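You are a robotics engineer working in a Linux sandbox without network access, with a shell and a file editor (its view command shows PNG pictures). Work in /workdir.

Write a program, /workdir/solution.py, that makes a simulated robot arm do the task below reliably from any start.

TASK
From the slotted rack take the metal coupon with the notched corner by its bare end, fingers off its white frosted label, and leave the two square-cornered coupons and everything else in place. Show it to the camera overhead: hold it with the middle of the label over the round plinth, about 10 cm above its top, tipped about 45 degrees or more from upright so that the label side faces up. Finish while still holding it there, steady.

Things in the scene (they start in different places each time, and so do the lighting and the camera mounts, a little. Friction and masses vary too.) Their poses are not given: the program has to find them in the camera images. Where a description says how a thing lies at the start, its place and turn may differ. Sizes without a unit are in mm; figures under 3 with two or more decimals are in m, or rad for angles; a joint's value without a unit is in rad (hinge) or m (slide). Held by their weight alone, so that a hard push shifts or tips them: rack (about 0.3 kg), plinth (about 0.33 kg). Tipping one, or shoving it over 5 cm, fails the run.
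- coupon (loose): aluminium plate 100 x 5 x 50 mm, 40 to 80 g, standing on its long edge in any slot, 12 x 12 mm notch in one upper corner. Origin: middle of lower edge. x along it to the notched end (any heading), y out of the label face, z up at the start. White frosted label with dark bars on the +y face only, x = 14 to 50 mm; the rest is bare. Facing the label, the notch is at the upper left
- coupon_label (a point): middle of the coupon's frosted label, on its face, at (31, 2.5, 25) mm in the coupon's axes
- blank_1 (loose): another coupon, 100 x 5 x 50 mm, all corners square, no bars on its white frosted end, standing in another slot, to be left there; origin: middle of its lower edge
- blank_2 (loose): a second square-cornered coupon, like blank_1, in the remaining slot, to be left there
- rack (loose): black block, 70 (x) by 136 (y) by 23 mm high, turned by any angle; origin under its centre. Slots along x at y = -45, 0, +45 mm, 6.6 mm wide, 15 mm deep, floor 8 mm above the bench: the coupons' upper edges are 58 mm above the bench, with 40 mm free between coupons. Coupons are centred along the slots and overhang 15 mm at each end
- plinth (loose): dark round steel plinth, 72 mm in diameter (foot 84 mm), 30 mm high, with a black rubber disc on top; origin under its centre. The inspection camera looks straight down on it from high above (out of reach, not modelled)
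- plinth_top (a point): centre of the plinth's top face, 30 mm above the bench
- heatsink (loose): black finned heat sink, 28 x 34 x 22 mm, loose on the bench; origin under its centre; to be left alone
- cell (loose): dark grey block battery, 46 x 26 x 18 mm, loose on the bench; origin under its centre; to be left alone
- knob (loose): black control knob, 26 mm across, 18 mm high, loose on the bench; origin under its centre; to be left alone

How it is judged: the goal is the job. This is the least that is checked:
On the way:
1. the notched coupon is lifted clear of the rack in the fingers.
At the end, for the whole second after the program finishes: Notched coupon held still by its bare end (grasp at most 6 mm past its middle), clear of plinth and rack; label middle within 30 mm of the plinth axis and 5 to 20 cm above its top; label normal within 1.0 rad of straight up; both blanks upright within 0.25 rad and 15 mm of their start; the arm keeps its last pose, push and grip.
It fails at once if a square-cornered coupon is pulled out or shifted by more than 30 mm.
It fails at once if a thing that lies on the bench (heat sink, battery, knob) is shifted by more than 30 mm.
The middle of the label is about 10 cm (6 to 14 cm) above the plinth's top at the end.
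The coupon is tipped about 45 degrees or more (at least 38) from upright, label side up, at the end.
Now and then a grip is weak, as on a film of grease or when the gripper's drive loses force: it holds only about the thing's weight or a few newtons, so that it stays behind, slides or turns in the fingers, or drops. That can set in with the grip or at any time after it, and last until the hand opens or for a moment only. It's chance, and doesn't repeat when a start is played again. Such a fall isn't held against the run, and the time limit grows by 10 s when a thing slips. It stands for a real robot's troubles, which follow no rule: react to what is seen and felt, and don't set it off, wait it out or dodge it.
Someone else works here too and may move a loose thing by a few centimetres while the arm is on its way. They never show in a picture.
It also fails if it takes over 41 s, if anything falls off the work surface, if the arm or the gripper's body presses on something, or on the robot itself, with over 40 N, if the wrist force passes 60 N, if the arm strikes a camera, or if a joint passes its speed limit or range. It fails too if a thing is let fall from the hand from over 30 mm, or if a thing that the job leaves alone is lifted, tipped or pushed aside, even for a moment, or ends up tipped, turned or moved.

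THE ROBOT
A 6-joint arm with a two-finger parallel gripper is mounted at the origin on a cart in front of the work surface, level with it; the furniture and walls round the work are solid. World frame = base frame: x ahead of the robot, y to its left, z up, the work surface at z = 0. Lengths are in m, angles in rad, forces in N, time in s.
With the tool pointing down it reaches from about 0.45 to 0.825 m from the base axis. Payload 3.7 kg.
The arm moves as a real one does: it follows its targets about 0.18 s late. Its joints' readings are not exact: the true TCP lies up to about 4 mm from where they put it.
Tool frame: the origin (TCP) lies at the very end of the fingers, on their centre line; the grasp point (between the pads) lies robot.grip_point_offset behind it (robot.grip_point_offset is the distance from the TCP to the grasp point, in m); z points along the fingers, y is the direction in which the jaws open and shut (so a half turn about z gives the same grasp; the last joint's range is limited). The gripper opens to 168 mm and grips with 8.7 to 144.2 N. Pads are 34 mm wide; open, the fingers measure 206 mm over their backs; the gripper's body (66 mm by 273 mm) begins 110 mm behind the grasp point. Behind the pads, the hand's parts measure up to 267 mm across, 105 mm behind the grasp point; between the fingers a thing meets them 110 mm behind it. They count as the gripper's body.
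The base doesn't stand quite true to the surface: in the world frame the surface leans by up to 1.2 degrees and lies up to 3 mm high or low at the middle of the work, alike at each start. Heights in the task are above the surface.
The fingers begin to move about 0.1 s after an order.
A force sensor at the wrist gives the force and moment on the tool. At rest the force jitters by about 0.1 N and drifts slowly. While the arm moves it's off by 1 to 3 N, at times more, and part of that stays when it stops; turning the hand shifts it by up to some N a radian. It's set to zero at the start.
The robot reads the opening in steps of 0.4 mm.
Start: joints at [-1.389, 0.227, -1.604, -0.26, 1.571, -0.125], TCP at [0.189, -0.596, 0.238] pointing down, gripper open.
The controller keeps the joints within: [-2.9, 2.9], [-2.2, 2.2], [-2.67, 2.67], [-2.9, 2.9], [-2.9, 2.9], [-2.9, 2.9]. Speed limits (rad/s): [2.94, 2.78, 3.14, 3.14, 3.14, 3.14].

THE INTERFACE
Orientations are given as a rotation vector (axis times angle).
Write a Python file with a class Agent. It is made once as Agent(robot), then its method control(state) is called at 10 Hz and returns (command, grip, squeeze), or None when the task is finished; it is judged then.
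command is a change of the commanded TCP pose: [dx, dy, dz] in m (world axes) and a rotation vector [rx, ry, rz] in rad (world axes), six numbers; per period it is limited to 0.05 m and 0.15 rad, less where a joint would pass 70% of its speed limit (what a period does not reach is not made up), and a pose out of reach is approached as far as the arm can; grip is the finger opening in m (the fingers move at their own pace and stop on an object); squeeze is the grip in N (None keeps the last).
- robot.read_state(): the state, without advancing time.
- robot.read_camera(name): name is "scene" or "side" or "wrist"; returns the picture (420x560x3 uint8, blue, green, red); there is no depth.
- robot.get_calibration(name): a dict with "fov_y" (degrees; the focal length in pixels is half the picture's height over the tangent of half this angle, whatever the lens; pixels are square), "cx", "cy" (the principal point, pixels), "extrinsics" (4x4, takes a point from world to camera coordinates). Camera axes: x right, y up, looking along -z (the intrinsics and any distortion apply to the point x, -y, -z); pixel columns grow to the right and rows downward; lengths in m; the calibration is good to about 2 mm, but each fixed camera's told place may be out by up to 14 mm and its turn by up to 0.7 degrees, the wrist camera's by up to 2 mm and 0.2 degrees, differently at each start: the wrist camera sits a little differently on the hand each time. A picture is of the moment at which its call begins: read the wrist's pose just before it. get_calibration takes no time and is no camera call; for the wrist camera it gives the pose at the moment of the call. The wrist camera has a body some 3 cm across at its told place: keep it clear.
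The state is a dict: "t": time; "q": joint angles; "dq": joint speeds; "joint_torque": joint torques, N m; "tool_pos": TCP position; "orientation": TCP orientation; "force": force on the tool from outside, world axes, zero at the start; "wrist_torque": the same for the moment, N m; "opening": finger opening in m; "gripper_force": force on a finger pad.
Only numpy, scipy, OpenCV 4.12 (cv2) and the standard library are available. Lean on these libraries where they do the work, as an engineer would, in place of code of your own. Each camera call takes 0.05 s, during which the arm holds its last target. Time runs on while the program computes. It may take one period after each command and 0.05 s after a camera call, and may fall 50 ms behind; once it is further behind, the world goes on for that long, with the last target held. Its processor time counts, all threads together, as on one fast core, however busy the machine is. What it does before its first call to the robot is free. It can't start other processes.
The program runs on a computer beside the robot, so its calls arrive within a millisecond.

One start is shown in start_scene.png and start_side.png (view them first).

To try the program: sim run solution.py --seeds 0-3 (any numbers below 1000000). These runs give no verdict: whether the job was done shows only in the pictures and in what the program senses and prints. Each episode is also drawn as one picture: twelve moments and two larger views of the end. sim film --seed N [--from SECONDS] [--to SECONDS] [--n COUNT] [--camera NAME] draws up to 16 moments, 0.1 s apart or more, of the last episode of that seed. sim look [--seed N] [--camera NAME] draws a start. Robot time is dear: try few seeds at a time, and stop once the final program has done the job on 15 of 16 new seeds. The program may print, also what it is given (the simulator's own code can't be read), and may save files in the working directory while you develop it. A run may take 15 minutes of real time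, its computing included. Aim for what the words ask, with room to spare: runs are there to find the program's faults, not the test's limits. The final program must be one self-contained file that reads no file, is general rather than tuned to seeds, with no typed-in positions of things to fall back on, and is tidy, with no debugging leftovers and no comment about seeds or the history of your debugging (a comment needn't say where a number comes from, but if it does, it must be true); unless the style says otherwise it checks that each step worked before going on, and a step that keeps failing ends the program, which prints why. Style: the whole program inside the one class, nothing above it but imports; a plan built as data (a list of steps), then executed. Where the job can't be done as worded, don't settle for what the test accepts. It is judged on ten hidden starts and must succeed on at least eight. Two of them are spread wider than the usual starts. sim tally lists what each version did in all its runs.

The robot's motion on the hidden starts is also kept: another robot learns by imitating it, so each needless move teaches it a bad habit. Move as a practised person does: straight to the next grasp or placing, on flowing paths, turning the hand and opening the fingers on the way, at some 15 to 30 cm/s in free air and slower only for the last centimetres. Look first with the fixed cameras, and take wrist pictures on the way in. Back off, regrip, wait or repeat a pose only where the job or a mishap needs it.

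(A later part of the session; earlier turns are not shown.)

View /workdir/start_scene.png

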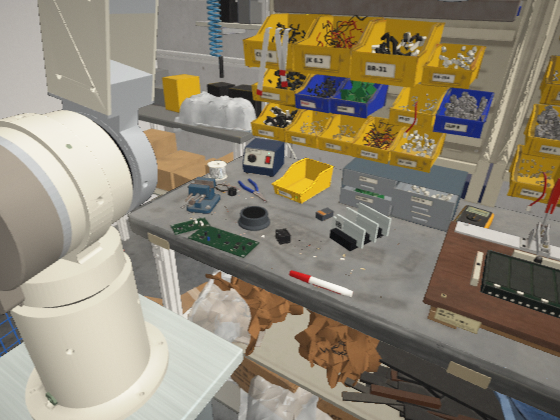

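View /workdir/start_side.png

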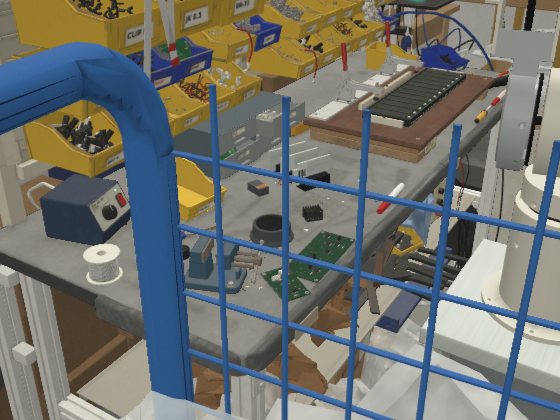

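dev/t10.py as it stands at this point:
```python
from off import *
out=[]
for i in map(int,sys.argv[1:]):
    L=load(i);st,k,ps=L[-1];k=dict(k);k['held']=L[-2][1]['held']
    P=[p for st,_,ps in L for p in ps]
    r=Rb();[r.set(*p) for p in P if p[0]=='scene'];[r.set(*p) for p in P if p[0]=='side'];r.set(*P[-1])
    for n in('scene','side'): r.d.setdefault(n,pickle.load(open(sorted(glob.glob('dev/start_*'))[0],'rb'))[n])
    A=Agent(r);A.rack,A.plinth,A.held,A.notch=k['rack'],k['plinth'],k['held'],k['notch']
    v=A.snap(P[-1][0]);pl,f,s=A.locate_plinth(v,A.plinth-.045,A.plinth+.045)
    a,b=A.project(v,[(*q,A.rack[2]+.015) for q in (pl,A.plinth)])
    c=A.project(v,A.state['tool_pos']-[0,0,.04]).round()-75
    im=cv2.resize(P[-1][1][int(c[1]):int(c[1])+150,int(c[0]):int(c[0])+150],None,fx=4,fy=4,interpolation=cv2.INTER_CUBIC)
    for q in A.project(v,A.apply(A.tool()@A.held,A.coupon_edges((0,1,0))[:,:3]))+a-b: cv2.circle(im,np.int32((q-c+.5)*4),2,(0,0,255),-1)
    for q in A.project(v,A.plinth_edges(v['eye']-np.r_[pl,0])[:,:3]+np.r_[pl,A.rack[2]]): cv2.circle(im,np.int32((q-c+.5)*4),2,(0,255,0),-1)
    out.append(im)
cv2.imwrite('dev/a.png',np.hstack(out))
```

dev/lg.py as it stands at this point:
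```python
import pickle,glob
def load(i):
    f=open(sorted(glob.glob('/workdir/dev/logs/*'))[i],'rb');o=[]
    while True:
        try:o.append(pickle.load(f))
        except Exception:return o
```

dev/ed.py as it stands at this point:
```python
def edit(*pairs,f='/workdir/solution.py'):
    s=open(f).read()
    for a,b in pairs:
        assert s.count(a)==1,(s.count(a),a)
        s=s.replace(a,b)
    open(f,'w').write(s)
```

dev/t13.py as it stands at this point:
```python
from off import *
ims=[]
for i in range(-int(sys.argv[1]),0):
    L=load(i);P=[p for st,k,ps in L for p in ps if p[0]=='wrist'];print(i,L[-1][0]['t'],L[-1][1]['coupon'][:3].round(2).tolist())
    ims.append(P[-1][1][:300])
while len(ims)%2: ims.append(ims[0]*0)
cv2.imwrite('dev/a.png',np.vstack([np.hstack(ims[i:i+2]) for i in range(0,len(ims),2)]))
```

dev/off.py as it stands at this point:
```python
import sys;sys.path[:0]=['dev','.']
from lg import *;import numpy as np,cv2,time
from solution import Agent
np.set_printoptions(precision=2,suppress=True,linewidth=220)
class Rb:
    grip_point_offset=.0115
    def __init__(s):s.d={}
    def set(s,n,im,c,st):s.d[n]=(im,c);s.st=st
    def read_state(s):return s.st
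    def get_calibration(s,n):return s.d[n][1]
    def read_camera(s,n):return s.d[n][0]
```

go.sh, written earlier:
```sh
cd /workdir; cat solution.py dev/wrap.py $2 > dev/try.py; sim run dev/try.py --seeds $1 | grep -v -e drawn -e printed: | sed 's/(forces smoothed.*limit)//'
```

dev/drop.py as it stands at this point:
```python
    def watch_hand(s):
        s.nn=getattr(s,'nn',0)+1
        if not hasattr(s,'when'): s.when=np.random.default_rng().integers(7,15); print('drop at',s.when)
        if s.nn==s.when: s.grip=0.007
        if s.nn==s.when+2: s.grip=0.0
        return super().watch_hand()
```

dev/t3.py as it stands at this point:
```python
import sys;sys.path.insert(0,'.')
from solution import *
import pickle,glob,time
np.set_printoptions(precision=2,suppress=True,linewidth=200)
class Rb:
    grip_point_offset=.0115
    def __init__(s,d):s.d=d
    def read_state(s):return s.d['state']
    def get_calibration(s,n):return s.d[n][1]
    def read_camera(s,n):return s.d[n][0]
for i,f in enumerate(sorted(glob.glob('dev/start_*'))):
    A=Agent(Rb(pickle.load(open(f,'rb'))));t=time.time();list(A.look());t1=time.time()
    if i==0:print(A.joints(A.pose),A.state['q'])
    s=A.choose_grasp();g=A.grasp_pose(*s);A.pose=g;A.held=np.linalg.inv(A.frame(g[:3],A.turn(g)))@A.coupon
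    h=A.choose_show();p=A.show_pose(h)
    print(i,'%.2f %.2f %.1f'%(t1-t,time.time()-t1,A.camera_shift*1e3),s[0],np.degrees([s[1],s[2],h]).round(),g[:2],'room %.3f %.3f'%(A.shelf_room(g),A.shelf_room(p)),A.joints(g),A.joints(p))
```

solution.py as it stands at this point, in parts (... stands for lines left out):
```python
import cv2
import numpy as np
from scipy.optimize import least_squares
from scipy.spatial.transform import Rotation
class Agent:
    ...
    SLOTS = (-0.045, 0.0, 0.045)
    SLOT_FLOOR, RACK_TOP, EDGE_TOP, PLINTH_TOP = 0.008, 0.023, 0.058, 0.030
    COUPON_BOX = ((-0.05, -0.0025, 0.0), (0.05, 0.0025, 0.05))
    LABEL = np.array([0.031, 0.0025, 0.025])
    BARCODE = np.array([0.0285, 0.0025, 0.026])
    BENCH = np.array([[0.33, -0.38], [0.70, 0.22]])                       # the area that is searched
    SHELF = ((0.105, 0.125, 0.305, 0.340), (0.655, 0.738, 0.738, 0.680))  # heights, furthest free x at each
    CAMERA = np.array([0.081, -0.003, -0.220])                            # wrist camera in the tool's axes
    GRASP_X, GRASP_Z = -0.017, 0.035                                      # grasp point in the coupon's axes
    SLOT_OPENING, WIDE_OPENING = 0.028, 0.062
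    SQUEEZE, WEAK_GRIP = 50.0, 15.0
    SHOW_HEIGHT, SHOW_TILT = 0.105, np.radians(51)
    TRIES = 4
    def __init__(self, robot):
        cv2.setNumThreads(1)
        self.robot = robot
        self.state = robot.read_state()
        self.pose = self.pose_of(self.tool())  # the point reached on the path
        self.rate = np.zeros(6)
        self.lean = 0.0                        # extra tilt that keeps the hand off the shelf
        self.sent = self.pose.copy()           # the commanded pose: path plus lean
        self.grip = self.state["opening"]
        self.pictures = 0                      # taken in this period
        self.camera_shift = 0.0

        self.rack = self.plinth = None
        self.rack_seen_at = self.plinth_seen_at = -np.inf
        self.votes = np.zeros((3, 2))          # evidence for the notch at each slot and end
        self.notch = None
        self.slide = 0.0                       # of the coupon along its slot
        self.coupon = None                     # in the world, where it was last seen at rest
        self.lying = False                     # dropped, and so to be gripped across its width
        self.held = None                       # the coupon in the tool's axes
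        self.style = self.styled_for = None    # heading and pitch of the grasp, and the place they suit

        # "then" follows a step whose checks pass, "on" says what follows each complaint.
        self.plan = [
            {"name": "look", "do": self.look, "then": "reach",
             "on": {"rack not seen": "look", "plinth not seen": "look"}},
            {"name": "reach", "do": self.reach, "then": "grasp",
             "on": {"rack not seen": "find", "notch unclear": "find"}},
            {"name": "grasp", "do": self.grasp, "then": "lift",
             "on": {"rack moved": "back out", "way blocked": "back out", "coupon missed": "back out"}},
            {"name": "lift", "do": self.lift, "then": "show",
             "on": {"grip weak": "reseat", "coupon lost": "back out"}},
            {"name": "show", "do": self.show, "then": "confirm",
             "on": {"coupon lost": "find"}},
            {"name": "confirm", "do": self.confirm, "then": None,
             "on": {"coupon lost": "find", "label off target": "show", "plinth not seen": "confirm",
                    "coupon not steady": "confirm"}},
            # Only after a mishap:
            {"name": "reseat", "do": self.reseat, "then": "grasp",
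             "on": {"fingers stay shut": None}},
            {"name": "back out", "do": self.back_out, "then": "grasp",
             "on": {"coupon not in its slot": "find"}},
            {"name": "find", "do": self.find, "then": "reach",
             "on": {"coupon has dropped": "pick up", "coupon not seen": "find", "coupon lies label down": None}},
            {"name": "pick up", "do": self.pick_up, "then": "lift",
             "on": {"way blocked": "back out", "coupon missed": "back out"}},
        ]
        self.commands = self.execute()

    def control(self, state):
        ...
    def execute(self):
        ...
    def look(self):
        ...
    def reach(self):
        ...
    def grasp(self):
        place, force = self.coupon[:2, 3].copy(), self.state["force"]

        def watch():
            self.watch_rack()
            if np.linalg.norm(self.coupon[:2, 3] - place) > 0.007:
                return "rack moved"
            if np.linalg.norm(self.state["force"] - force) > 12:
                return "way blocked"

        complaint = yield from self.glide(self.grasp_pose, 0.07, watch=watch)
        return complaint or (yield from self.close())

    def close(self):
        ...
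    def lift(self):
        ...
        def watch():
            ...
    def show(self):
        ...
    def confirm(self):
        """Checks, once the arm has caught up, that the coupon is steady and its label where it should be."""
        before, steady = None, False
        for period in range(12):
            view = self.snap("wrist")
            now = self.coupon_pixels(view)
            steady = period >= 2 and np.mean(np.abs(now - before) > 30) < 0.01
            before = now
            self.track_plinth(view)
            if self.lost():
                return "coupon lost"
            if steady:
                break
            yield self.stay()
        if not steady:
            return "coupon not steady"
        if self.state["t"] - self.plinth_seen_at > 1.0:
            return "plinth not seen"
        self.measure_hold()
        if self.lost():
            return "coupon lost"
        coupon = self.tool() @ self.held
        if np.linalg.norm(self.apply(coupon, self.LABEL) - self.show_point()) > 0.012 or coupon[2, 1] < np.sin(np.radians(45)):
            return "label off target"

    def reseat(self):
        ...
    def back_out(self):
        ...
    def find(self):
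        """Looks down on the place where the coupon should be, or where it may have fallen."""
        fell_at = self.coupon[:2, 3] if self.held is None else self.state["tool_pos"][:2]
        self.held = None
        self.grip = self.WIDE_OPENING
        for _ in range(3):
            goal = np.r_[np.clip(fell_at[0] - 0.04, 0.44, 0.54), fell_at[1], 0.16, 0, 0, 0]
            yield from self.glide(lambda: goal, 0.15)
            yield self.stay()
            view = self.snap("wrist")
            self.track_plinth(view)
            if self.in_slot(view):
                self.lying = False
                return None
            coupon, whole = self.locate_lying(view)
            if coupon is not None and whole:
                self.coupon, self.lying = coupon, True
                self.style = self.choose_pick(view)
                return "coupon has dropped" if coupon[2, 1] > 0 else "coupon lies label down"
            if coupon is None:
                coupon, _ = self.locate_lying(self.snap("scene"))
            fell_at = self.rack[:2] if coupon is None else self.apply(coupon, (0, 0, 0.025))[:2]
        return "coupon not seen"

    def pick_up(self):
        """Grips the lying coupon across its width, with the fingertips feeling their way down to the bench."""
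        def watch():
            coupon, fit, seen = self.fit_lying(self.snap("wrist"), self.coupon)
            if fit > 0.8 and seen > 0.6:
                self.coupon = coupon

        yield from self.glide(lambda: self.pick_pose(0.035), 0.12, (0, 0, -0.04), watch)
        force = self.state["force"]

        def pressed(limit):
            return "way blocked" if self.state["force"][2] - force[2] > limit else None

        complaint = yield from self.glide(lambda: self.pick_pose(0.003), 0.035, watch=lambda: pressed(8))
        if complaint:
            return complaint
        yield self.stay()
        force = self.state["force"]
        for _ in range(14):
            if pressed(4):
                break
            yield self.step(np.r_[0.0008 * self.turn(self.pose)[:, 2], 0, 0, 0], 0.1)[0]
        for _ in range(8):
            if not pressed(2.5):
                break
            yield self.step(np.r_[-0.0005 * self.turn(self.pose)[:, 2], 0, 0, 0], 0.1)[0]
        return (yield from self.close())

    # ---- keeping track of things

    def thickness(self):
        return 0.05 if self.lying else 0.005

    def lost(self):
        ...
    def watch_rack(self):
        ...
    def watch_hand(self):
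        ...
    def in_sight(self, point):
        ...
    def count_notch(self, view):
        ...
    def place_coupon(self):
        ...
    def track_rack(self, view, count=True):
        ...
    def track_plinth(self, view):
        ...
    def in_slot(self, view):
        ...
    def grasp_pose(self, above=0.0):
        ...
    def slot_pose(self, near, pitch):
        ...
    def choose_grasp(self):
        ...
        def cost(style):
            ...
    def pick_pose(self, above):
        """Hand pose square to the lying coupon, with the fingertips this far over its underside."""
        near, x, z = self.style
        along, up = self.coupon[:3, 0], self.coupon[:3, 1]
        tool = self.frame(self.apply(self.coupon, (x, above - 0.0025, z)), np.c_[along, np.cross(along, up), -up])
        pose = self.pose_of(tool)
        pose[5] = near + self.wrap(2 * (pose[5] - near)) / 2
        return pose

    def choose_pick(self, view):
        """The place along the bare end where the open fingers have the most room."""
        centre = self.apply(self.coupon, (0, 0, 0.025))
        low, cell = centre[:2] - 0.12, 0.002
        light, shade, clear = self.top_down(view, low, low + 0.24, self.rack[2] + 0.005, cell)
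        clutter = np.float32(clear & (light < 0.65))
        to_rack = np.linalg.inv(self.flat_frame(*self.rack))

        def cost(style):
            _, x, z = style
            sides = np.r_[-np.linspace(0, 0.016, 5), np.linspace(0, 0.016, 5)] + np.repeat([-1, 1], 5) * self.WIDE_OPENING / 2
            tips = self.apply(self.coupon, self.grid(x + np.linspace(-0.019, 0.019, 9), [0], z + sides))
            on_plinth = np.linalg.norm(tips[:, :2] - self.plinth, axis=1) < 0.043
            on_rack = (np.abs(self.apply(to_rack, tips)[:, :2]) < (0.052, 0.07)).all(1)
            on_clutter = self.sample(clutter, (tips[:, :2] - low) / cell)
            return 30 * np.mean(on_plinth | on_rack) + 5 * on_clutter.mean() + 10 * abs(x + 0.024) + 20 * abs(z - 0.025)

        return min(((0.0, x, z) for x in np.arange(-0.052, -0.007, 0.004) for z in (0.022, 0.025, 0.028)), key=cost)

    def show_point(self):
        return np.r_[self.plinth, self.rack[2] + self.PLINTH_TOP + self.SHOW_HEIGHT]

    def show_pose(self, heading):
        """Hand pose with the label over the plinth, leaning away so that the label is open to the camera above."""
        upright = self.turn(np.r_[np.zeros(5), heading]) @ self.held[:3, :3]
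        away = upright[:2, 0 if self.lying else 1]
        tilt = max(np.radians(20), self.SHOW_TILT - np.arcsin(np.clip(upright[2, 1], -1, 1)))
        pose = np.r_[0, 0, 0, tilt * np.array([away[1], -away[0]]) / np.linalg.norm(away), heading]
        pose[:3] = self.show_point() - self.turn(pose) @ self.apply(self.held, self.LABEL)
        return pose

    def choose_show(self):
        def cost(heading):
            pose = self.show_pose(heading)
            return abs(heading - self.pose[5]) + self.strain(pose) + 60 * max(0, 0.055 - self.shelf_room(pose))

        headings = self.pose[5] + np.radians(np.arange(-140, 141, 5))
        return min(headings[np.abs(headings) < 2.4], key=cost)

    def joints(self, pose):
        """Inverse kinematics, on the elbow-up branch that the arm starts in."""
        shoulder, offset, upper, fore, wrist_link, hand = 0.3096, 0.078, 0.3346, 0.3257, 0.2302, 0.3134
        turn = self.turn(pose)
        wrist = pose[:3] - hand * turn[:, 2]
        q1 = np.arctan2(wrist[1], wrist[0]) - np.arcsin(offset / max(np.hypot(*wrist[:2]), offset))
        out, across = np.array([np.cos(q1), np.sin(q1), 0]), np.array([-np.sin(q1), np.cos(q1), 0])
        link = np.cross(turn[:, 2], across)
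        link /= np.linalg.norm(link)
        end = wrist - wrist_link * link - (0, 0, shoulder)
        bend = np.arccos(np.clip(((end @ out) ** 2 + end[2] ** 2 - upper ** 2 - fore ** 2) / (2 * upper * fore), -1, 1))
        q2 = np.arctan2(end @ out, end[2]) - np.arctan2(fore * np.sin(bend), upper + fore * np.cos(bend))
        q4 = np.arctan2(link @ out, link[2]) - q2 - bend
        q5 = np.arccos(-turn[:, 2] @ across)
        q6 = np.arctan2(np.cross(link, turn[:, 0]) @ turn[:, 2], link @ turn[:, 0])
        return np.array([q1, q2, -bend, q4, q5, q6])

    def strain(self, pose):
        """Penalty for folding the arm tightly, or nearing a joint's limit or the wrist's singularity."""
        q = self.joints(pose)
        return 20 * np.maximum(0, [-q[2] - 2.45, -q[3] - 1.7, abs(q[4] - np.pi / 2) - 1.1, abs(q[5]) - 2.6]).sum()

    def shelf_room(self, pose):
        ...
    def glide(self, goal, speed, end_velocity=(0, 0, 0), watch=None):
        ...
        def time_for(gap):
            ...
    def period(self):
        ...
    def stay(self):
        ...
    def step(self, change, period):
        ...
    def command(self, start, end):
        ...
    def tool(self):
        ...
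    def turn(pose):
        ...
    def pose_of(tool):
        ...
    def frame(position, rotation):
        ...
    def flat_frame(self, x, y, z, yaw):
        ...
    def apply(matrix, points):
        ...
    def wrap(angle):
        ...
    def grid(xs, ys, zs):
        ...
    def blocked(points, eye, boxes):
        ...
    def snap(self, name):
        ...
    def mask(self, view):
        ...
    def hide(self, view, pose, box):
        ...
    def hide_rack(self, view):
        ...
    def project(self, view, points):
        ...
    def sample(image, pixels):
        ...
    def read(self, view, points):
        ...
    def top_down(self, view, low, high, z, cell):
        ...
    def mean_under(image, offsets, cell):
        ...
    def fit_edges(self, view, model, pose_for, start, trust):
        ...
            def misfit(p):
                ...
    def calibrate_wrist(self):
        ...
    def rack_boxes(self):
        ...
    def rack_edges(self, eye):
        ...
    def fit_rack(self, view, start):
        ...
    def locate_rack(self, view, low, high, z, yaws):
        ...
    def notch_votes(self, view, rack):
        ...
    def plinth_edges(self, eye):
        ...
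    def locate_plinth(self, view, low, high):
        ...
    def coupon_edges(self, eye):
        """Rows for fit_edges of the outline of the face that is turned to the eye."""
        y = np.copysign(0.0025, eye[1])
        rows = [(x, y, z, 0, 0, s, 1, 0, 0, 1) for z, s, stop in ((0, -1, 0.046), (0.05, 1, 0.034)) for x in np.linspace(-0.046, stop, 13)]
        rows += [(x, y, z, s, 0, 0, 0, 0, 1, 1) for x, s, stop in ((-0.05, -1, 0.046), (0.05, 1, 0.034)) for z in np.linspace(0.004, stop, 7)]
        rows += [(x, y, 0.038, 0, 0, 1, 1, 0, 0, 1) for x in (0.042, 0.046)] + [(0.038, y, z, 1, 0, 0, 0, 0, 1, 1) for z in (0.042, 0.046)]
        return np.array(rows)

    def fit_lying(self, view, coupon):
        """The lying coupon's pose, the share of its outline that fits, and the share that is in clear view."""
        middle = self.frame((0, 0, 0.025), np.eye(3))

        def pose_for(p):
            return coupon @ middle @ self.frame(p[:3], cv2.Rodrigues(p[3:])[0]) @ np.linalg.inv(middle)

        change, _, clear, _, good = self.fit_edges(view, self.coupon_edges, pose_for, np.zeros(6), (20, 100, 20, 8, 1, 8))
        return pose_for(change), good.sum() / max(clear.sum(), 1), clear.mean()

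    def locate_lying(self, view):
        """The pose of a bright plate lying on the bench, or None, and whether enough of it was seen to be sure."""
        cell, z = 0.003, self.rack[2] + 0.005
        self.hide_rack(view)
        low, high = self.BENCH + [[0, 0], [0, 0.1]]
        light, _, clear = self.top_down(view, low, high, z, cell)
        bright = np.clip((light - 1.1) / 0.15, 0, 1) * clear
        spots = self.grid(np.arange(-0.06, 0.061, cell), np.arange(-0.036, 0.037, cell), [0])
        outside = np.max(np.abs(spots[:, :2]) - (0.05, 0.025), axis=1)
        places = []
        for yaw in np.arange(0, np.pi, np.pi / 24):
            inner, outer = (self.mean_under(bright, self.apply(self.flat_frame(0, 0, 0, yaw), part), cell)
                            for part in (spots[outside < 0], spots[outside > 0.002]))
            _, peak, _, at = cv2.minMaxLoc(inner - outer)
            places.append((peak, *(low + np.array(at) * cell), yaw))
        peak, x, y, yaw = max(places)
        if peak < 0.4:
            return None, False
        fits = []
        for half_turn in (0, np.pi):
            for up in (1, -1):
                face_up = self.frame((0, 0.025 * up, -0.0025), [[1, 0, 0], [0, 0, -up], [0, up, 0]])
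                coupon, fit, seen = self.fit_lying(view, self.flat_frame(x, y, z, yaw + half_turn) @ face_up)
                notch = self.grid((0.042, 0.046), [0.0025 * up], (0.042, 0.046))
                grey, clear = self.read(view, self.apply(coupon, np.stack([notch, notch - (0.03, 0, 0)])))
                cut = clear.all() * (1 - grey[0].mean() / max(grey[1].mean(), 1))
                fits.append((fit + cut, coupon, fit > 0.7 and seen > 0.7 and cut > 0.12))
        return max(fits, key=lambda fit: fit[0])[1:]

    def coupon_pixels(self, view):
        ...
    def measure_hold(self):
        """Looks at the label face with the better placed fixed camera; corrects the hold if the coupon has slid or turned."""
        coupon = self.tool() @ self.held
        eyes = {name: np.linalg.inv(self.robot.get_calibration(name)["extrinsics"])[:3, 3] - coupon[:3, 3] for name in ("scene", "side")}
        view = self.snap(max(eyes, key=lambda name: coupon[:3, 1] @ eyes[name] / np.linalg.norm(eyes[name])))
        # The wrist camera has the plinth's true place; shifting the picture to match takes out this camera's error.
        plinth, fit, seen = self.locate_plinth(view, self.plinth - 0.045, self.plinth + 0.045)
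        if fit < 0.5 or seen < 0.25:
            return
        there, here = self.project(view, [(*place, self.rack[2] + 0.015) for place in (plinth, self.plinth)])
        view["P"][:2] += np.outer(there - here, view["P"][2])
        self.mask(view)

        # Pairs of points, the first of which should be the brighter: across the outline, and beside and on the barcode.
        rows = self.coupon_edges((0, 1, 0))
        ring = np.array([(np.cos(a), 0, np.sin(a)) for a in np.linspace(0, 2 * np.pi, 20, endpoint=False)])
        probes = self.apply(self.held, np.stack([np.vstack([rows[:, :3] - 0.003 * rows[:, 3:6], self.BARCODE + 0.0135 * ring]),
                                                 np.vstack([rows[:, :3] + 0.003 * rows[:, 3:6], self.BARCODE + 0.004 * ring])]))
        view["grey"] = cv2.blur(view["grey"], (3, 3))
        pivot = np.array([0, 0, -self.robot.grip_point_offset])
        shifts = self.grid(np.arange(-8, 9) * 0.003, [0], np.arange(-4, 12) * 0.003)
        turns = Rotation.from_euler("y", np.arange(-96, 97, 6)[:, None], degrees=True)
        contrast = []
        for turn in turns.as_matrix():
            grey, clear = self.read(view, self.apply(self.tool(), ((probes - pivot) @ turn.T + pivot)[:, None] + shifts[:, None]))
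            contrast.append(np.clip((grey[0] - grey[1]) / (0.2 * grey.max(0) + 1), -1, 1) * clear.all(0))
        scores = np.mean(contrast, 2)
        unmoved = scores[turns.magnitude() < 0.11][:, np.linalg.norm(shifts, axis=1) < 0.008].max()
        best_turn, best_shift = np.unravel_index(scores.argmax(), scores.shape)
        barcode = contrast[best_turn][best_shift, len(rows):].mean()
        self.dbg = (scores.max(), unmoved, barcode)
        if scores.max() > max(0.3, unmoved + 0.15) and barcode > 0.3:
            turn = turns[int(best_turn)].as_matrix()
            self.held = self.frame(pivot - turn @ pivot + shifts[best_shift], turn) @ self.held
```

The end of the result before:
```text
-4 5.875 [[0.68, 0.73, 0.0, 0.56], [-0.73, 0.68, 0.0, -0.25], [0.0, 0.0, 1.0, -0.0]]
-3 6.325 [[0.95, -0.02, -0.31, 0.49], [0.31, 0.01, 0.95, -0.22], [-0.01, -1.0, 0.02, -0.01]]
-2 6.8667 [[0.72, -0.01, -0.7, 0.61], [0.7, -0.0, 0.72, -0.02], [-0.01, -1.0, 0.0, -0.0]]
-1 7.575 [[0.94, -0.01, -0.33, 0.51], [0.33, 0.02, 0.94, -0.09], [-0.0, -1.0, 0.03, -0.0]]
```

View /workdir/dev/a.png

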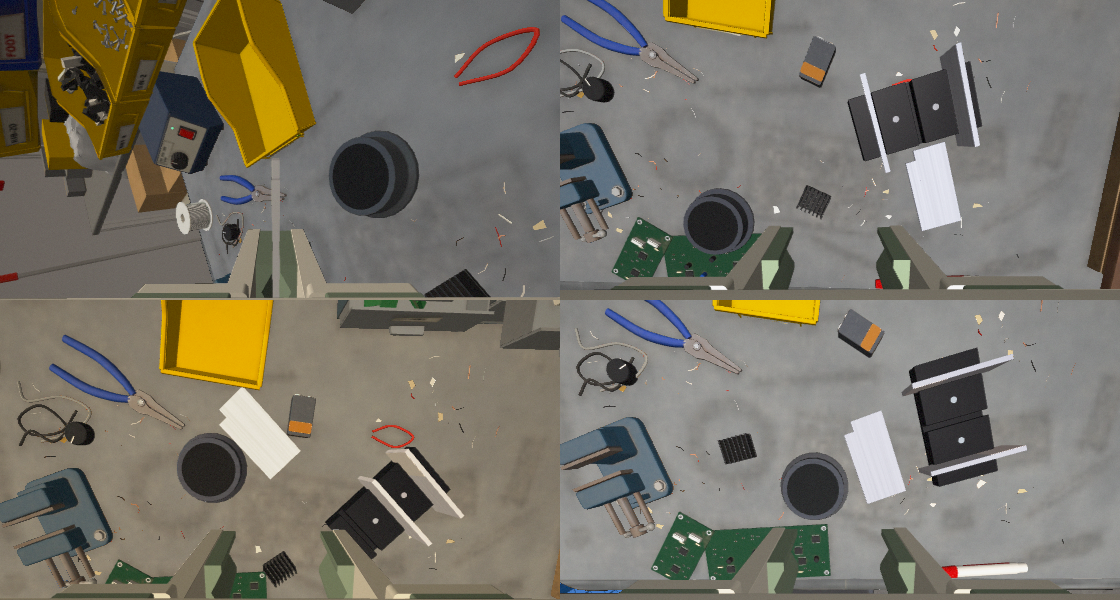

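```bash
cd /workdir; sed -i 's/integers(7,15)/integers(9,13)/' dev/drop.py; sh dev/go.sh 21,23,24,25 dev/drop.py
```

```text
seed 21: ran (7.62 s, 0.07 s of it while the program computed)
  peaks : {'wrist_N': 2.87, 'joint_speed': 0.37}
    drop at 12
    confirm t=6.3 label off [-0.3472  0.6822  1.4295] tip 51 votes [-8.2 18.6] F 0 room 0.112 lean 0.00 [0.45 0.45 0.61]
    The label is shown over the plinth.
seed 23: ran (9.02 s, 0.12 s of it while the program computed)
  peaks : {'wrist_N': 5.79, 'joint_speed': 0.42}; upsets: ['plinth was moved 27 mm at 2.5 s']
    drop at 10
    confirm t=6.5 label off [ 56.2443 -12.1961 -33.6248] tip 51 votes [-5.6 11.5] F 50 room 0.109 lean 0.00 [0.45 0.09 0.71]
    6.5 s, confirm: label off target
    confirm t=7.7 label off [ 0.5841 -1.0015  0.3464] tip 51 votes [-5.6 11.5] F 50 room 0.128 lean 0.00 [0.52 0.52 0.9 ]
    The label is shown over the plinth.
seed 24: ran (9.07 s, 0.07 s of it while the program computed)
  peaks : {'wrist_N': 5.26, 'joint_speed': 0.29}; upsets: ['plinth was moved 35 mm at 3.1 s']
    drop at 11
    confirm t=6.9 label off [-72.8633  32.9795 -43.1693] tip 51 votes [-4.5  6. ] F 48 room 0.180 lean 0.00 [0.74 0.12 0.74]
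    6.9 s, confirm: label off target
    confirm t=7.7 label off [ 1.6025 -4.9953 -0.0188] tip 51 votes [-4.5  6. ] F 48 room 0.072 lean 0.00 [0.59 0.53 0.5 ]
    The label is shown over the plinth.
seed 25: ran (7.87 s, 0.12 s of it while the program computed)
  peaks : {'wrist_N': 4.03, 'joint_speed': 0.32}
    drop at 11
    confirm t=5.9 label off [  3.1605  14.4903 -11.0123] tip 51 votes [-11.6  12.5] F 50 room 0.163 lean 0.00 [0.7  0.14 0.99]
    5.9 s, confirm: label off target
    confirm t=6.5 label off [0.2464 0.2673 0.9291] tip 51 votes [-11.6  12.5] F 50 room 0.165 lean 0.00 [0.71 0.71 1.  ]
    The label is shown over the plinth.
4 run
```

```bash
cd /workdir; python3 dev/t10.py -4 -3 -2 -1; python3 -c "
import sys;sys.path.insert(0,'dev')
from lg import *;import numpy as np
for i in (-4,-3,-2,-1):
    L=load(i);h=L[-1][1]['held'];print(L[-1][0]['t'],(np.linalg.inv(h)@[0,0,-.0115,1]*1e3).round(1),np.degrees(np.arctan2(h[2,0],abs(h[0,0]))).round())"
```

View /workdir/dev/a.png

```text
7.6667 [ -43.6    0.    61.2 1000. ] 72.0
7.6167 [ -38.    -0.    12.8 1000. ] 90.0
6.475 [ -18.2   -0.    42.5 1000. ] 18.0
6.2167 [ -17.3   -0.    36.9 1000. ] -0.0
```

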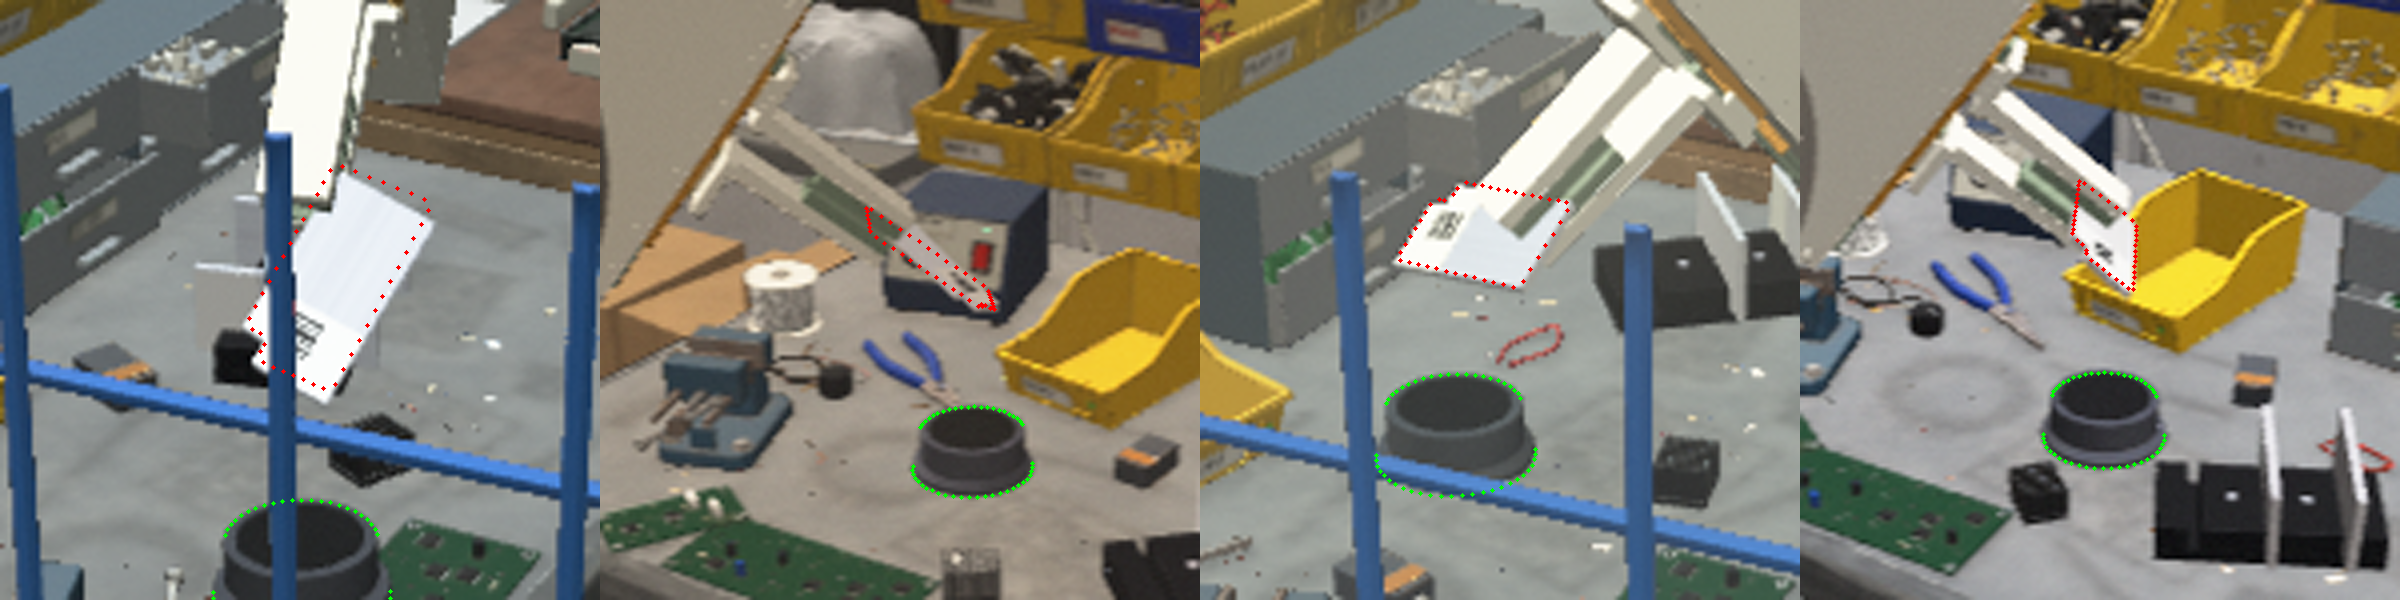

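```bash
cd /workdir; python3 - <<'E'
import sys;sys.path.insert(0,'dev')
from ed import edit
edit(('if scores.max() > max(0.3, unmoved + 0.15) and barcode > 0.3:','if scores.max() > max(0.3, unmoved + (0.15 if barcode > 0.3 else 0.2)):'),
('''        coupon = self.tool() @ self.held
        eyes = {name: np.linalg.inv(self.robot.get_calibration(name)["extrinsics"])[:3, 3] - coupon[:3, 3] for name in ("scene", "side")}
        view = self.snap(max(eyes, key=lambda name: coupon[:3, 1] @ eyes[name] / np.linalg.norm(eyes[name])))
''','''        view = self.snap(self.label_camera(self.tool()[:3, :3])[1])
'''),
('''    def choose_show(self):
        def cost(heading):
            pose = self.show_pose(heading)
            return abs(heading - self.pose[5]) + self.strain(pose) + 60 * max(0, 0.055 - self.shelf_room(pose))
''','''    def label_camera(self, turn):
        """With the hand turned so: the cosine under which the better placed fixed camera sees the label, and its name."""
        rays = {name: eye - self.show_point() for name, eye in self.eyes.items()}
        return max((turn @ self.held[:3, 1] @ ray / np.linalg.norm(ray), name) for name, ray in rays.items())

    def choose_show(self):
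        """Least turning that keeps clear of the shelf and leaves the label in a fixed camera's view."""
        def cost(heading):
            pose = self.show_pose(heading)
            edge_on = max(0, 0.42 - self.label_camera(self.turn(pose))[0])
            return abs(heading - self.pose[5]) + self.strain(pose) + 60 * max(0, 0.05 - self.shelf_room(pose)) + 4 * edge_on
'''),
('''        self.camera_shift = 0.0
''','''        self.camera_shift = 0.0
        self.eyes = {name: np.linalg.inv(robot.get_calibration(name)["extrinsics"])[:3, 3] for name in ("scene", "side")}
'''),
('np.mean(np.abs(now - before) > 30) < 0.01','np.mean(np.abs(now - before) > 30) < 0.01 and self.state["gripper_force"] > 0.2'))
E
sed -i 's/s.grip=0.007/s.grip=0.012/; s/s.when+2/s.when+3/; s/integers(9,13)/integers(9,12)/' dev/drop.py; sh dev/go.sh 21,23,24,25 dev/drop.py
```

```text
seed 21: ran (9.91 s, 0.31 s of it while the program computed)
  peaks : {'wrist_N': 2.89, 'joint_speed': 0.37}
    drop at 9
    confirm t=6.1 label off [-3.2592  0.3193 -1.7464] tip 49 votes [-8.2 18.6] F 0 room 0.104 lean 0.00 0
    6.1 s, confirm: coupon lost
    8.5 s, find: coupon lies label down
    Giving up in step 'find': coupon lies label down.
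seed 23: ran (13.98 s, 1.13 s of it while the program computed)
  peaks : {'wrist_N': 5.22, 'joint_speed': 0.42}; upsets: ['plinth was moved 27 mm at 2.5 s']
    drop at 9
    confirm t=6.0 label off [-10.0582 -18.1933   2.067 ] tip 45 votes [-5.6 11.5] F 0 room 0.076 lean 0.00 0
    6.0 s, confirm: coupon lost
    9.4 s, find: coupon not seen
    10.5 s, find: coupon not seen
    11.4 s, find: coupon not seen
    12.6 s, find: coupon not seen
    Giving up in step 'find': coupon not seen.
seed 24: ran (8.62 s, 0.17 s of it while the program computed)
  peaks : {'wrist_N': 2.43, 'joint_speed': 0.35}; upsets: ['plinth was moved 35 mm at 3.1 s']
    drop at 9
    5.9 s, show: coupon lost
    7.2 s, find: coupon lies label down
    Giving up in step 'find': coupon lies label down.
seed 25: ran (8.55 s, 0.15 s of it while the program computed)
  peaks : {'wrist_N': 2.47, 'joint_speed': 0.32}
    drop at 9
    confirm t=5.6 label off [ -1.6929 -23.8929   1.7658] tip 47 votes [-11.5  12.6] F 0 room 0.162 lean 0.00 0
    5.6 s, confirm: coupon lost
    7.1 s, find: coupon lies label down
    Giving up in step 'find': coupon lies label down.
4 run
```

```bash
cd /workdir; python3 dev/t13.py 4
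```

View /workdir/dev/a.png

```text
-4 7.175 [[0.88, -0.25, -0.4, 0.51], [0.45, 0.14, 0.88, -0.09], [-0.16, -0.96, 0.24, 0.0]]
-3 8.4583 [[0.94, -0.01, -0.33, 0.45], [0.33, 0.02, 0.94, -0.08], [0.0, -1.0, 0.02, -0.0]]
-2 7.1167 [[0.91, -0.02, 0.42, 0.51], [-0.42, 0.01, 0.91, -0.13], [-0.02, -1.0, 0.01, -0.0]]
-1 12.475 [[-0.71, 0.71, 0.0, 0.47], [-0.71, -0.71, 0.0, -0.13], [0.0, 0.0, 1.0, 0.0]]
```

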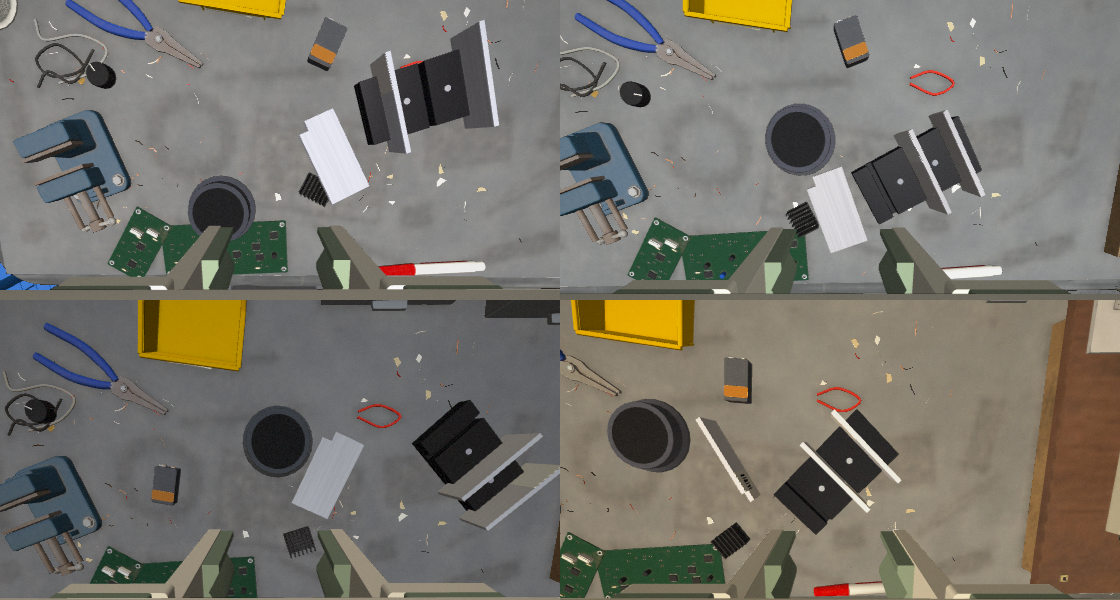

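```bash
cd /workdir; python3 - <<'E'
import sys;sys.path.insert(0,'dev')
from ed import edit
edit((', "coupon not seen": "find", "coupon lies label down": None}},',', "coupon not seen": "find"}},'),
('''            {"name": "pick up", "do": self.pick_up, "then": "lift",
             "on": {"way blocked": "back out", "coupon missed": "back out"}},
''','''            {"name": "pick up", "do": self.pick_up, "then": "turn over",
             "on": {"way blocked": "back out", "coupon missed": "back out"}},
            {"name": "turn over", "do": self.turn_over, "then": "lift",
             "on": {"coupon lost": "back out", "way blocked": "back out", "coupon missed": "back out"}},
'''),
('return "coupon has dropped" if coupon[2, 1] > 0 else "coupon lies label down"','return "coupon has dropped"'),
('''        yield from self.glide(lambda: self.pick_pose(0.035), 0.12, (0, 0, -0.04), watch)
        force = self.state["force"]

        def pressed(limit):
            return "way blocked" if self.state["force"][2] - force[2] > limit else None

        complaint = yield from self.glide(lambda: self.pick_pose(0.003), 0.035, watch=lambda: pressed(8))
        if complaint:
            return complaint
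        yield self.stay()
        force = self.state["force"]
        for _ in range(14):
            if pressed(4):
                break
            yield self.step(np.r_[0.0008 * self.turn(self.pose)[:, 2], 0, 0, 0], 0.1)[0]
        for _ in range(8):
            if not pressed(2.5):
                break
            yield self.step(np.r_[-0.0005 * self.turn(self.pose)[:, 2], 0, 0, 0], 0.1)[0]
        return (yield from self.close())
''','''        yield from self.glide(lambda: self.pick_pose(0.04), 0.12, (0, 0, -0.03), watch)
        complaint = yield from self.touch_down(self.pick_pose(0.004), 0.01)
        return complaint or (yield from self.close())

    def turn_over(self):
        """Regrips a coupon that was picked up label down, so that the hand can swing the label upwards.

        It is laid on the plinth with its bare end over the rim, and gripped again with the hand pitched.
        """
        if self.coupon[2, 1] > 0:
            return None
        yaw = -np.pi / 2
        laid = self.flat_frame(*self.plinth, self.rack[2] + self.PLINTH_TOP, yaw) @ self.face_up(-1)
        laid[:3, 3] -= 0.018 * laid[:3, 0]
        over = self.pose_of(laid @ np.linalg.inv(self.held))
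        complaint = yield from self.lift()
        complaint = complaint or (yield from self.glide(lambda: over + (0, 0, 0.06, 0, 0, 0), 0.12, (0, 0, -0.04), self.watch_hand))
        over[:2] += self.plinth - self.apply(laid, (0.018, 0, 0.025))[:2]
        complaint = complaint or (yield from self.touch_down(over + (0, 0, 0.011, 0, 0, 0), 0.016))
        if complaint:
            return complaint
        self.coupon, self.held = self.tool() @ self.held, None
        self.grip = self.WIDE_OPENING
        for _ in range(3):
            yield self.stay()
        pitched = np.r_[0, 0, 0, self.FLIP_PITCH * np.array([np.sin(yaw), -np.cos(yaw)]), self.pose[5]]
        pitched[:3] = self.apply(self.coupon, (-0.034, 0, 0.025)) + self.robot.grip_point_offset * self.turn(pitched)[:, 2]
        self.rate[2] = 0.03
        complaint = yield from self.glide(lambda: pitched, 0.1, watch=self.guard(12))
        yield self.stay()
        return complaint or (yield from self.close())

    def touch_down(self, near, depth):
        """Goes to a pose just short of a surface, then creeps along the fingers to a light touch, or by this depth."""
        complaint = yield from self.glide(lambda: near, 0.035, watch=self.guard(9))
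        if complaint:
            return complaint
        yield self.stay()
        pressed, touching = self.guard(5), self.guard(3)
        creep = np.r_[0.001 * self.turn(self.pose)[:, 2], 0, 0, 0]
        for _ in range(round(depth / 0.001)):
            if pressed():
                break
            yield self.step(creep, 0.1)[0]
        for _ in range(8):
            if not touching():
                break
            yield self.step(-0.7 * creep, 0.1)[0]

    def guard(self, limit):
        """A check that complains once the wrist force has changed by this much from what it is now."""
        start = self.state["force"]
        return lambda: "way blocked" if np.linalg.norm(self.state["force"] - start) > limit else None
'''),
('''        place, force = self.coupon[:2, 3].copy(), self.state["force"]
''','''        place, guard = self.coupon[:2, 3].copy(), self.guard(12)
'''),
('''            if np.linalg.norm(self.coupon[:2, 3] - place) > 0.007:
                return "rack moved"
            if np.linalg.norm(self.state["force"] - force) > 12:
                return "way blocked"
''','''            return "rack moved" if np.linalg.norm(self.coupon[:2, 3] - place) > 0.007 else guard()
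'''),
('''    TRIES = 4
''','''    FLIP_PITCH = np.radians(50)
    TRIES = 4
'''),
('along, up = self.coupon[:3, 0], self.coupon[:3, 1]\n        tool = self.frame(self.apply(self.coupon, (x, above - 0.0025, z)),',
 'sign = np.sign(self.coupon[2, 1])\n        along, up = self.coupon[:3, 0], sign * self.coupon[:3, 1]\n        tool = self.frame(self.apply(self.coupon, (x, sign * (above - 0.0025), z)),'),
('''        near, x, z = self.style
''','''        x, z = self.style
'''),
('pose[5] = near + self.wrap(2 * (pose[5] - near)) / 2','pose[5] += np.pi * round((self.pose[5] / 2 - pose[5]) / np.pi)'),
('            _, x, z = style\n','            x, z = style\n'),
('min(((0.0, x, z) for','min(((x, z) for'),
('away = upright[:2, 0 if self.lying else 1]','away = upright[:2, 0 if upright[2, 1] > 0.85 else 1]'),
('''                face_up = self.frame((0, 0.025 * up, -0.0025), [[1, 0, 0], [0, 0, -up], [0, up, 0]])
                coupon, fit, seen = self.fit_lying(view, self.flat_frame(x, y, z, yaw + half_turn) @ face_up)
''','''                coupon, fit, seen = self.fit_lying(view, self.flat_frame(x, y, self.rack[2], yaw + half_turn) @ self.face_up(up))
'''),
('''    def fit_lying(''','''    def face_up(self, up):
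        """The coupon lying on the plane z = 0 with its middle over the origin, label up (1) or down (-1)."""
        return self.frame((0, 0.025 * up, 0.0025), [[1, 0, 0], [0, 0, -up], [0, up, 0]])

    def fit_lying('''),
('[-q[2] - 2.45, -q[3] - 1.7,','[-q[2] - 2.45, q[2] + 0.6, -q[3] - 1.7,'),
('"""Penalty for folding the arm tightly, or nearing','"""Penalty for folding or stretching the arm far, or nearing'),
('if self.state["t"] - self.plinth_seen_at > 1.0:','if self.state["t"] - self.plinth_seen_at > 1.0 and self.in_sight(np.r_[self.plinth, self.PLINTH_TOP]):'),
)
E
cat > dev/t14.py <<'E'
from off import *
d=pickle.load(open(sorted(glob.glob('dev/start_*'))[0],'rb'))
r=Rb();[r.set(n,*d[n],d['state']) for n in('scene','side','wrist')]
for pl in [(.43,.07),(.43,-.07),(.5,0),(.56,.08),(.57,-.08),(.5,.1)]:
  for h in (-np.pi/2,np.pi/2):
    A=Agent(r);A.rack=np.array([.5,-.2,-.006,0]);A.plinth=np.array(pl);A.lying=True;yaw=-np.pi/2
    c=A.flat_frame(*pl,.027,yaw)@A.face_up(-1);c[:3,3]-=.018*c[:3,0]
    p=np.r_[0,0,0,A.FLIP_PITCH*np.array([np.sin(yaw),-np.cos(yaw)]),h];p[:3]=A.apply(c,(-.034,0,.025))+.0115*A.turn(p)[:,2]
    A.held=np.linalg.inv(A.frame(p[:3],A.turn(p)))@c;A.pose=p+[0,0,.06,0,0,0];s=A.show_pose(A.choose_show())
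    J=np.array([A.joints(A.pose+(s-A.pose)*u) for u in np.linspace(0,1,20)])
    print(pl,A.turn(p)[:,2],'room %.2f'%A.shelf_room(p),A.joints(p),'| show',s[:3],np.degrees(s[3:]).round(),A.joints(s),'room %.3f strain %.1f q3min %.2f'%(A.shelf_room(s),A.strain(s),J[:,2].min()))
E
python3 dev/t14.py
```

```text
(0.43, 0.07) [ 0.   -0.77 -0.64] room 0.09 [ 0.55  0.49 -2.   -0.37  0.86  2.33] | show [0.45 0.03 0.17] [ 82.  38. -65.] [-0.53  1.18 -0.53 -4.83  2.17 -0.01] room 0.054 strain 63.9 q3min -2.12
(0.43, 0.07) [ 0.   -0.77 -0.64] room 0.09 [ 0.55  0.49 -2.   -0.37  0.86 -0.81] | show [0.39 0.08 0.17] [-31. -86. -20.] [ 0.73  1.79 -1.72 -3.55  0.49 -0.03] room 0.409 strain 37.0 q3min -2.72
(0.43, -0.07) [ 0.   -0.77 -0.64] room 0.09 [ 0.3   0.47 -2.34 -0.91  0.75  2.02] | show [ 0.43 -0.11  0.17] [ 91.   8. -85.] [-0.87  1.14 -0.6  -4.86  2.19 -0.01] room 0.145 strain 63.3 q3min -2.44
(0.43, -0.07) [ 0.   -0.77 -0.64] room 0.09 [ 0.3   0.47 -2.34 -0.91  0.75 -1.13] | show [ 0.4  -0.04  0.17] [-58. -70. -40.] [ 0.42  1.78 -1.7  -3.52  0.45 -0.04] room 0.340 strain 36.9 q3min -2.71
(0.5, 0) [ 0.   -0.77 -0.64] room 0.02 [ 0.38  0.58 -1.99 -0.58  0.78  2.13] | show [ 0.5  -0.04  0.17] [ 91.   0. -90.] [-0.74  1.09 -0.71 -4.91  2.4  -0.02] room 0.101 strain 64.2 q3min -2.24
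(0.5, 0) [ 0.   -0.77 -0.64] room 0.02 [ 0.38  0.58 -1.99 -0.58  0.78 -1.02] | show [0.47 0.02 0.17] [-52. -75. -35.] [ 0.5   1.73 -1.53 -3.3   0.46 -0.04] room 0.288 strain 32.2 q3min -2.50
(0.56, 0.08) [ 0.   -0.77 -0.64] room -0.04 [ 0.46  0.74 -1.6  -0.28  0.81  2.23] | show [0.53 0.05 0.17] [  64.  -64. -135.] [-0.73  1.73 -1.17 -3.18  3.08 -2.86] room 0.192 strain 43.0 q3min -2.61
(0.56, 0.08) [ 0.   -0.77 -0.64] room -0.04 [ 0.46  0.74 -1.6  -0.28  0.81 -0.92] | show [0.52 0.1  0.17] [-45. -79. -30.] [ 0.57  1.73 -1.32 -3.09  0.47 -0.03] room 0.245 strain 27.7 q3min -2.28
(0.57, -0.08) [ 0.   -0.77 -0.64] room -0.05 [ 0.21  0.71 -1.92 -0.81  0.72  1.9 ] | show [ 0.56 -0.12  0.17] [  86.  -31. -110.] [-0.87  1.08 -0.72 -4.91  2.62 -0.03] room 0.093 strain 64.1 q3min -2.26
(0.57, -0.08) [ 0.   -0.77 -0.64] room -0.05 [ 0.21  0.71 -1.92 -0.81  0.72 -1.25] | show [ 0.54 -0.05  0.17] [-70. -58. -50.] [ 0.31  1.74 -1.2  -2.99  0.39 -0.04] room 0.164 strain 27.3 q3min -2.25
(0.5, 0.1) [ 0.   -0.77 -0.64] room 0.02 [ 0.53  0.65 -1.73 -0.26  0.85  2.31] | show [0.51 0.06 0.17] [ 90.  16. -80.] [-0.54  1.09 -0.7  -4.9   2.42 -0.02] room 0.050 strain 64.1 q3min -2.06
(0.5, 0.1) [ 0.   -0.77 -0.64] room 0.02 [ 0.53  0.65 -1.73 -0.26  0.85 -0.83] | show [0.46 0.12 0.17] [-38. -82. -25.] [ 0.69  1.73 -1.49 -3.26  0.44 -0.04] room 0.322 strain 31.7 q3min -2.47
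```

```bash
cd /workdir; python3 - <<'E'
import sys;sys.path.insert(0,'dev')
from ed import edit
edit(('q4 = np.arctan2(link @ out, link[2]) - q2 - bend','q4 = np.pi / 2 + np.arctan2(-link[2], link @ out) - q2 - bend'),
('''        yaw = -np.pi / 2
        laid = self.flat_frame(*self.plinth, self.rack[2] + self.PLINTH_TOP, yaw) @ self.face_up(-1)
        laid[:3, 3] -= 0.018 * laid[:3, 0]
        over = self.pose_of(laid @ np.linalg.inv(self.held))
        complaint = yield from self.lift()
        complaint = complaint or (yield from self.glide(lambda: over + (0, 0, 0.06, 0, 0, 0), 0.12, (0, 0, -0.04), self.watch_hand))
        over[:2] += self.plinth - self.apply(laid, (0.018, 0, 0.025))[:2]
        complaint = complaint or (yield from self.touch_down(over + (0, 0, 0.011, 0, 0, 0), 0.016))
''','''        yaw = self.choose_laying()

        def over(height):
            return self.pose_of(self.on_plinth(yaw) @ np.linalg.inv(self.held)) + (0, 0, height, 0, 0, 0)

        complaint = yield from self.lift()
        complaint = complaint or (yield from self.glide(lambda: over(0.05), 0.12, (0, 0, -0.04), self.watch_hand))
        complaint = complaint or (yield from self.touch_down(over(0.011), 0.016))
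'''),
('''        self.coupon, self.held = self.tool() @ self.held, None
''','''        self.coupon = self.tool() @ self.held
        pitched, self.held = self.pitched_pose(self.coupon), None
'''),
('''        pitched = np.r_[0, 0, 0, self.FLIP_PITCH * np.array([np.sin(yaw), -np.cos(yaw)]), self.pose[5]]
        pitched[:3] = self.apply(self.coupon, (-0.034, 0, 0.025)) + self.robot.grip_point_offset * self.turn(pitched)[:, 2]
''',''),
('''    def show_point(self):''','''    def on_plinth(self, yaw):
        """The coupon lying label down on the plinth, with its bare end well over the rim."""
        return self.flat_frame(*self.plinth, self.rack[2] + self.PLINTH_TOP, yaw) @ self.flat_frame(-0.018, 0, 0, 0) @ self.face_up(-1)

    def pitched_pose(self, coupon):
        """Hand pose across the lying coupon's width, leaning out over its bare end."""
        along = coupon[:2, 0]
        side = np.sign(self.held[0, 0]) * along
        pose = np.r_[0, 0, 0, self.FLIP_PITCH * np.array([along[1], -along[0]]), np.arctan2(side[1], side[0])]
        pose[:3] = self.apply(coupon, (-0.034, 0, 0.025)) + self.robot.grip_point_offset * self.turn(pose)[:, 2]
        return pose

    def choose_laying(self):
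        """Yaw on the plinth: the pitched hand is to lean to the left, away from the rack and clear of the shelf."""
        def cost(yaw):
            pose = self.pitched_pose(self.on_plinth(yaw))
            return abs(yaw + np.pi / 2) + self.strain(pose) + 200 * max(0, 0.008 - self.shelf_room(pose))

        return min(np.radians(np.arange(-100, -34, 5)), key=cost)

    def show_point(self):'''))
E
python3 - <<'E'
s=open('/workdir/dev/t14.py').read()
a=s.index("    c=A.flat");b=s.index("    A.held=np")
s=s[:a]+"    A.held=np.eye(4)*-np.sign(h);yaw=A.choose_laying();c=A.on_plinth(yaw);p=A.pitched_pose(c)\n"+s[b:]
open('/workdir/dev/t14.py','w').write(s)
E
python3 dev/t14.py
```

```text
(0.43, 0.07) [ 0.   -0.77 -0.64] room 0.09 [ 0.55  0.5  -2.   -0.38  0.86  2.33] | show [0.43 0.03 0.17] [ 91.   0. -90.] [-0.74  0.76 -1.32  1.09  2.41 -0.02] room 0.171 strain 0.0 q3min -2.44
(0.43, 0.07) [ 0.   -0.77 -0.64] room 0.09 [ 0.55  0.5  -2.   -0.38  0.86 -0.81] | show [0.43 0.03 0.17] [91.  0. 90.] [-0.74  0.76 -1.32  1.09  2.41  3.12] room 0.171 strain 10.4 q3min -2.44
(0.43, -0.07) [ 0.   -0.77 -0.64] room 0.09 [ 0.3   0.48 -2.34 -0.92  0.75  2.02] | show [ 0.43 -0.11  0.17] [ 91.   0. -90.] [-0.91  1.04 -0.79  1.33  2.23 -0.01] room 0.171 strain 0.0 q3min -2.49
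(0.43, -0.07) [ 0.   -0.77 -0.64] room 0.09 [ 0.3   0.48 -2.34 -0.92  0.75 -1.13] | show [ 0.43 -0.11  0.17] [91.  0. 90.] [-0.91  1.04 -0.79  1.33  2.23  3.13] room 0.171 strain 10.6 q3min -2.49
(0.5, 0) [ 0.   -0.77 -0.64] room 0.02 [ 0.38  0.58 -1.99 -0.59  0.78  2.13] | show [ 0.5  -0.04  0.17] [ 91.   0. -90.] [-0.74  1.09 -0.71  1.37  2.4  -0.02] room 0.101 strain 0.0 q3min -2.24
(0.5, 0) [ 0.   -0.77 -0.64] room 0.02 [ 0.38  0.58 -1.99 -0.59  0.78 -1.02] | show [ 0.5  -0.04  0.17] [91.  0. 90.] [-0.74  1.09 -0.71  1.37  2.4   3.12] room 0.101 strain 10.5 q3min -2.24
(0.56, 0.08) [ 0.26 -0.72 -0.64] room 0.02 [ 0.51  0.71 -2.03 -0.98  0.71  1.81] | show [0.56 0.04 0.17] [ 91.  -8. -95.] [-0.61  1.02 -0.83  1.32  2.62 -0.03] room 0.055 strain 0.0 q3min -2.35
(0.56, 0.08) [ 0.26 -0.72 -0.64] room 0.02 [ 0.51  0.71 -2.03 -0.98  0.71 -1.33] | show [0.53 0.05 0.17] [ 70. -58.  50.] [-0.73  0.77 -1.43  1.49  3.11  2.59] room 0.174 strain 8.7 q3min -2.61
(0.57, -0.08) [ 0.26 -0.72 -0.64] room 0.01 [ 0.22  0.92 -2.19 -1.7   0.71  1.37] | show [ 0.56 -0.12  0.17] [  86.  -31. -110.] [-0.87  1.08 -0.72  1.38  2.62 -0.03] room 0.093 strain 0.0 q3min -2.46
(0.57, -0.08) [ 0.26 -0.72 -0.64] room 0.01 [ 0.22  0.92 -2.19 -1.7   0.71 -1.77] | show [ 0.54 -0.1   0.17] [ 52. -75.  35.] [-0.99  0.81 -1.35  1.54  3.11  2.58] room 0.218 strain 8.8 q3min -2.55
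(0.5, 0.1) [ 0.   -0.77 -0.64] room 0.02 [ 0.53  0.65 -1.73 -0.27  0.85  2.31] | show [0.5  0.06 0.17] [ 91.   0. -90.] [-0.61  0.9  -1.07  1.21  2.53 -0.02] room 0.101 strain 0.0 q3min -2.23
(0.5, 0.1) [ 0.   -0.77 -0.64] room 0.02 [ 0.53  0.65 -1.73 -0.27  0.85 -0.83] | show [0.47 0.07 0.17] [ 64. -64.  45.] [-0.81  0.57 -1.81  1.33  3.11  2.57] room 0.252 strain 8.8 q3min -2.77
```

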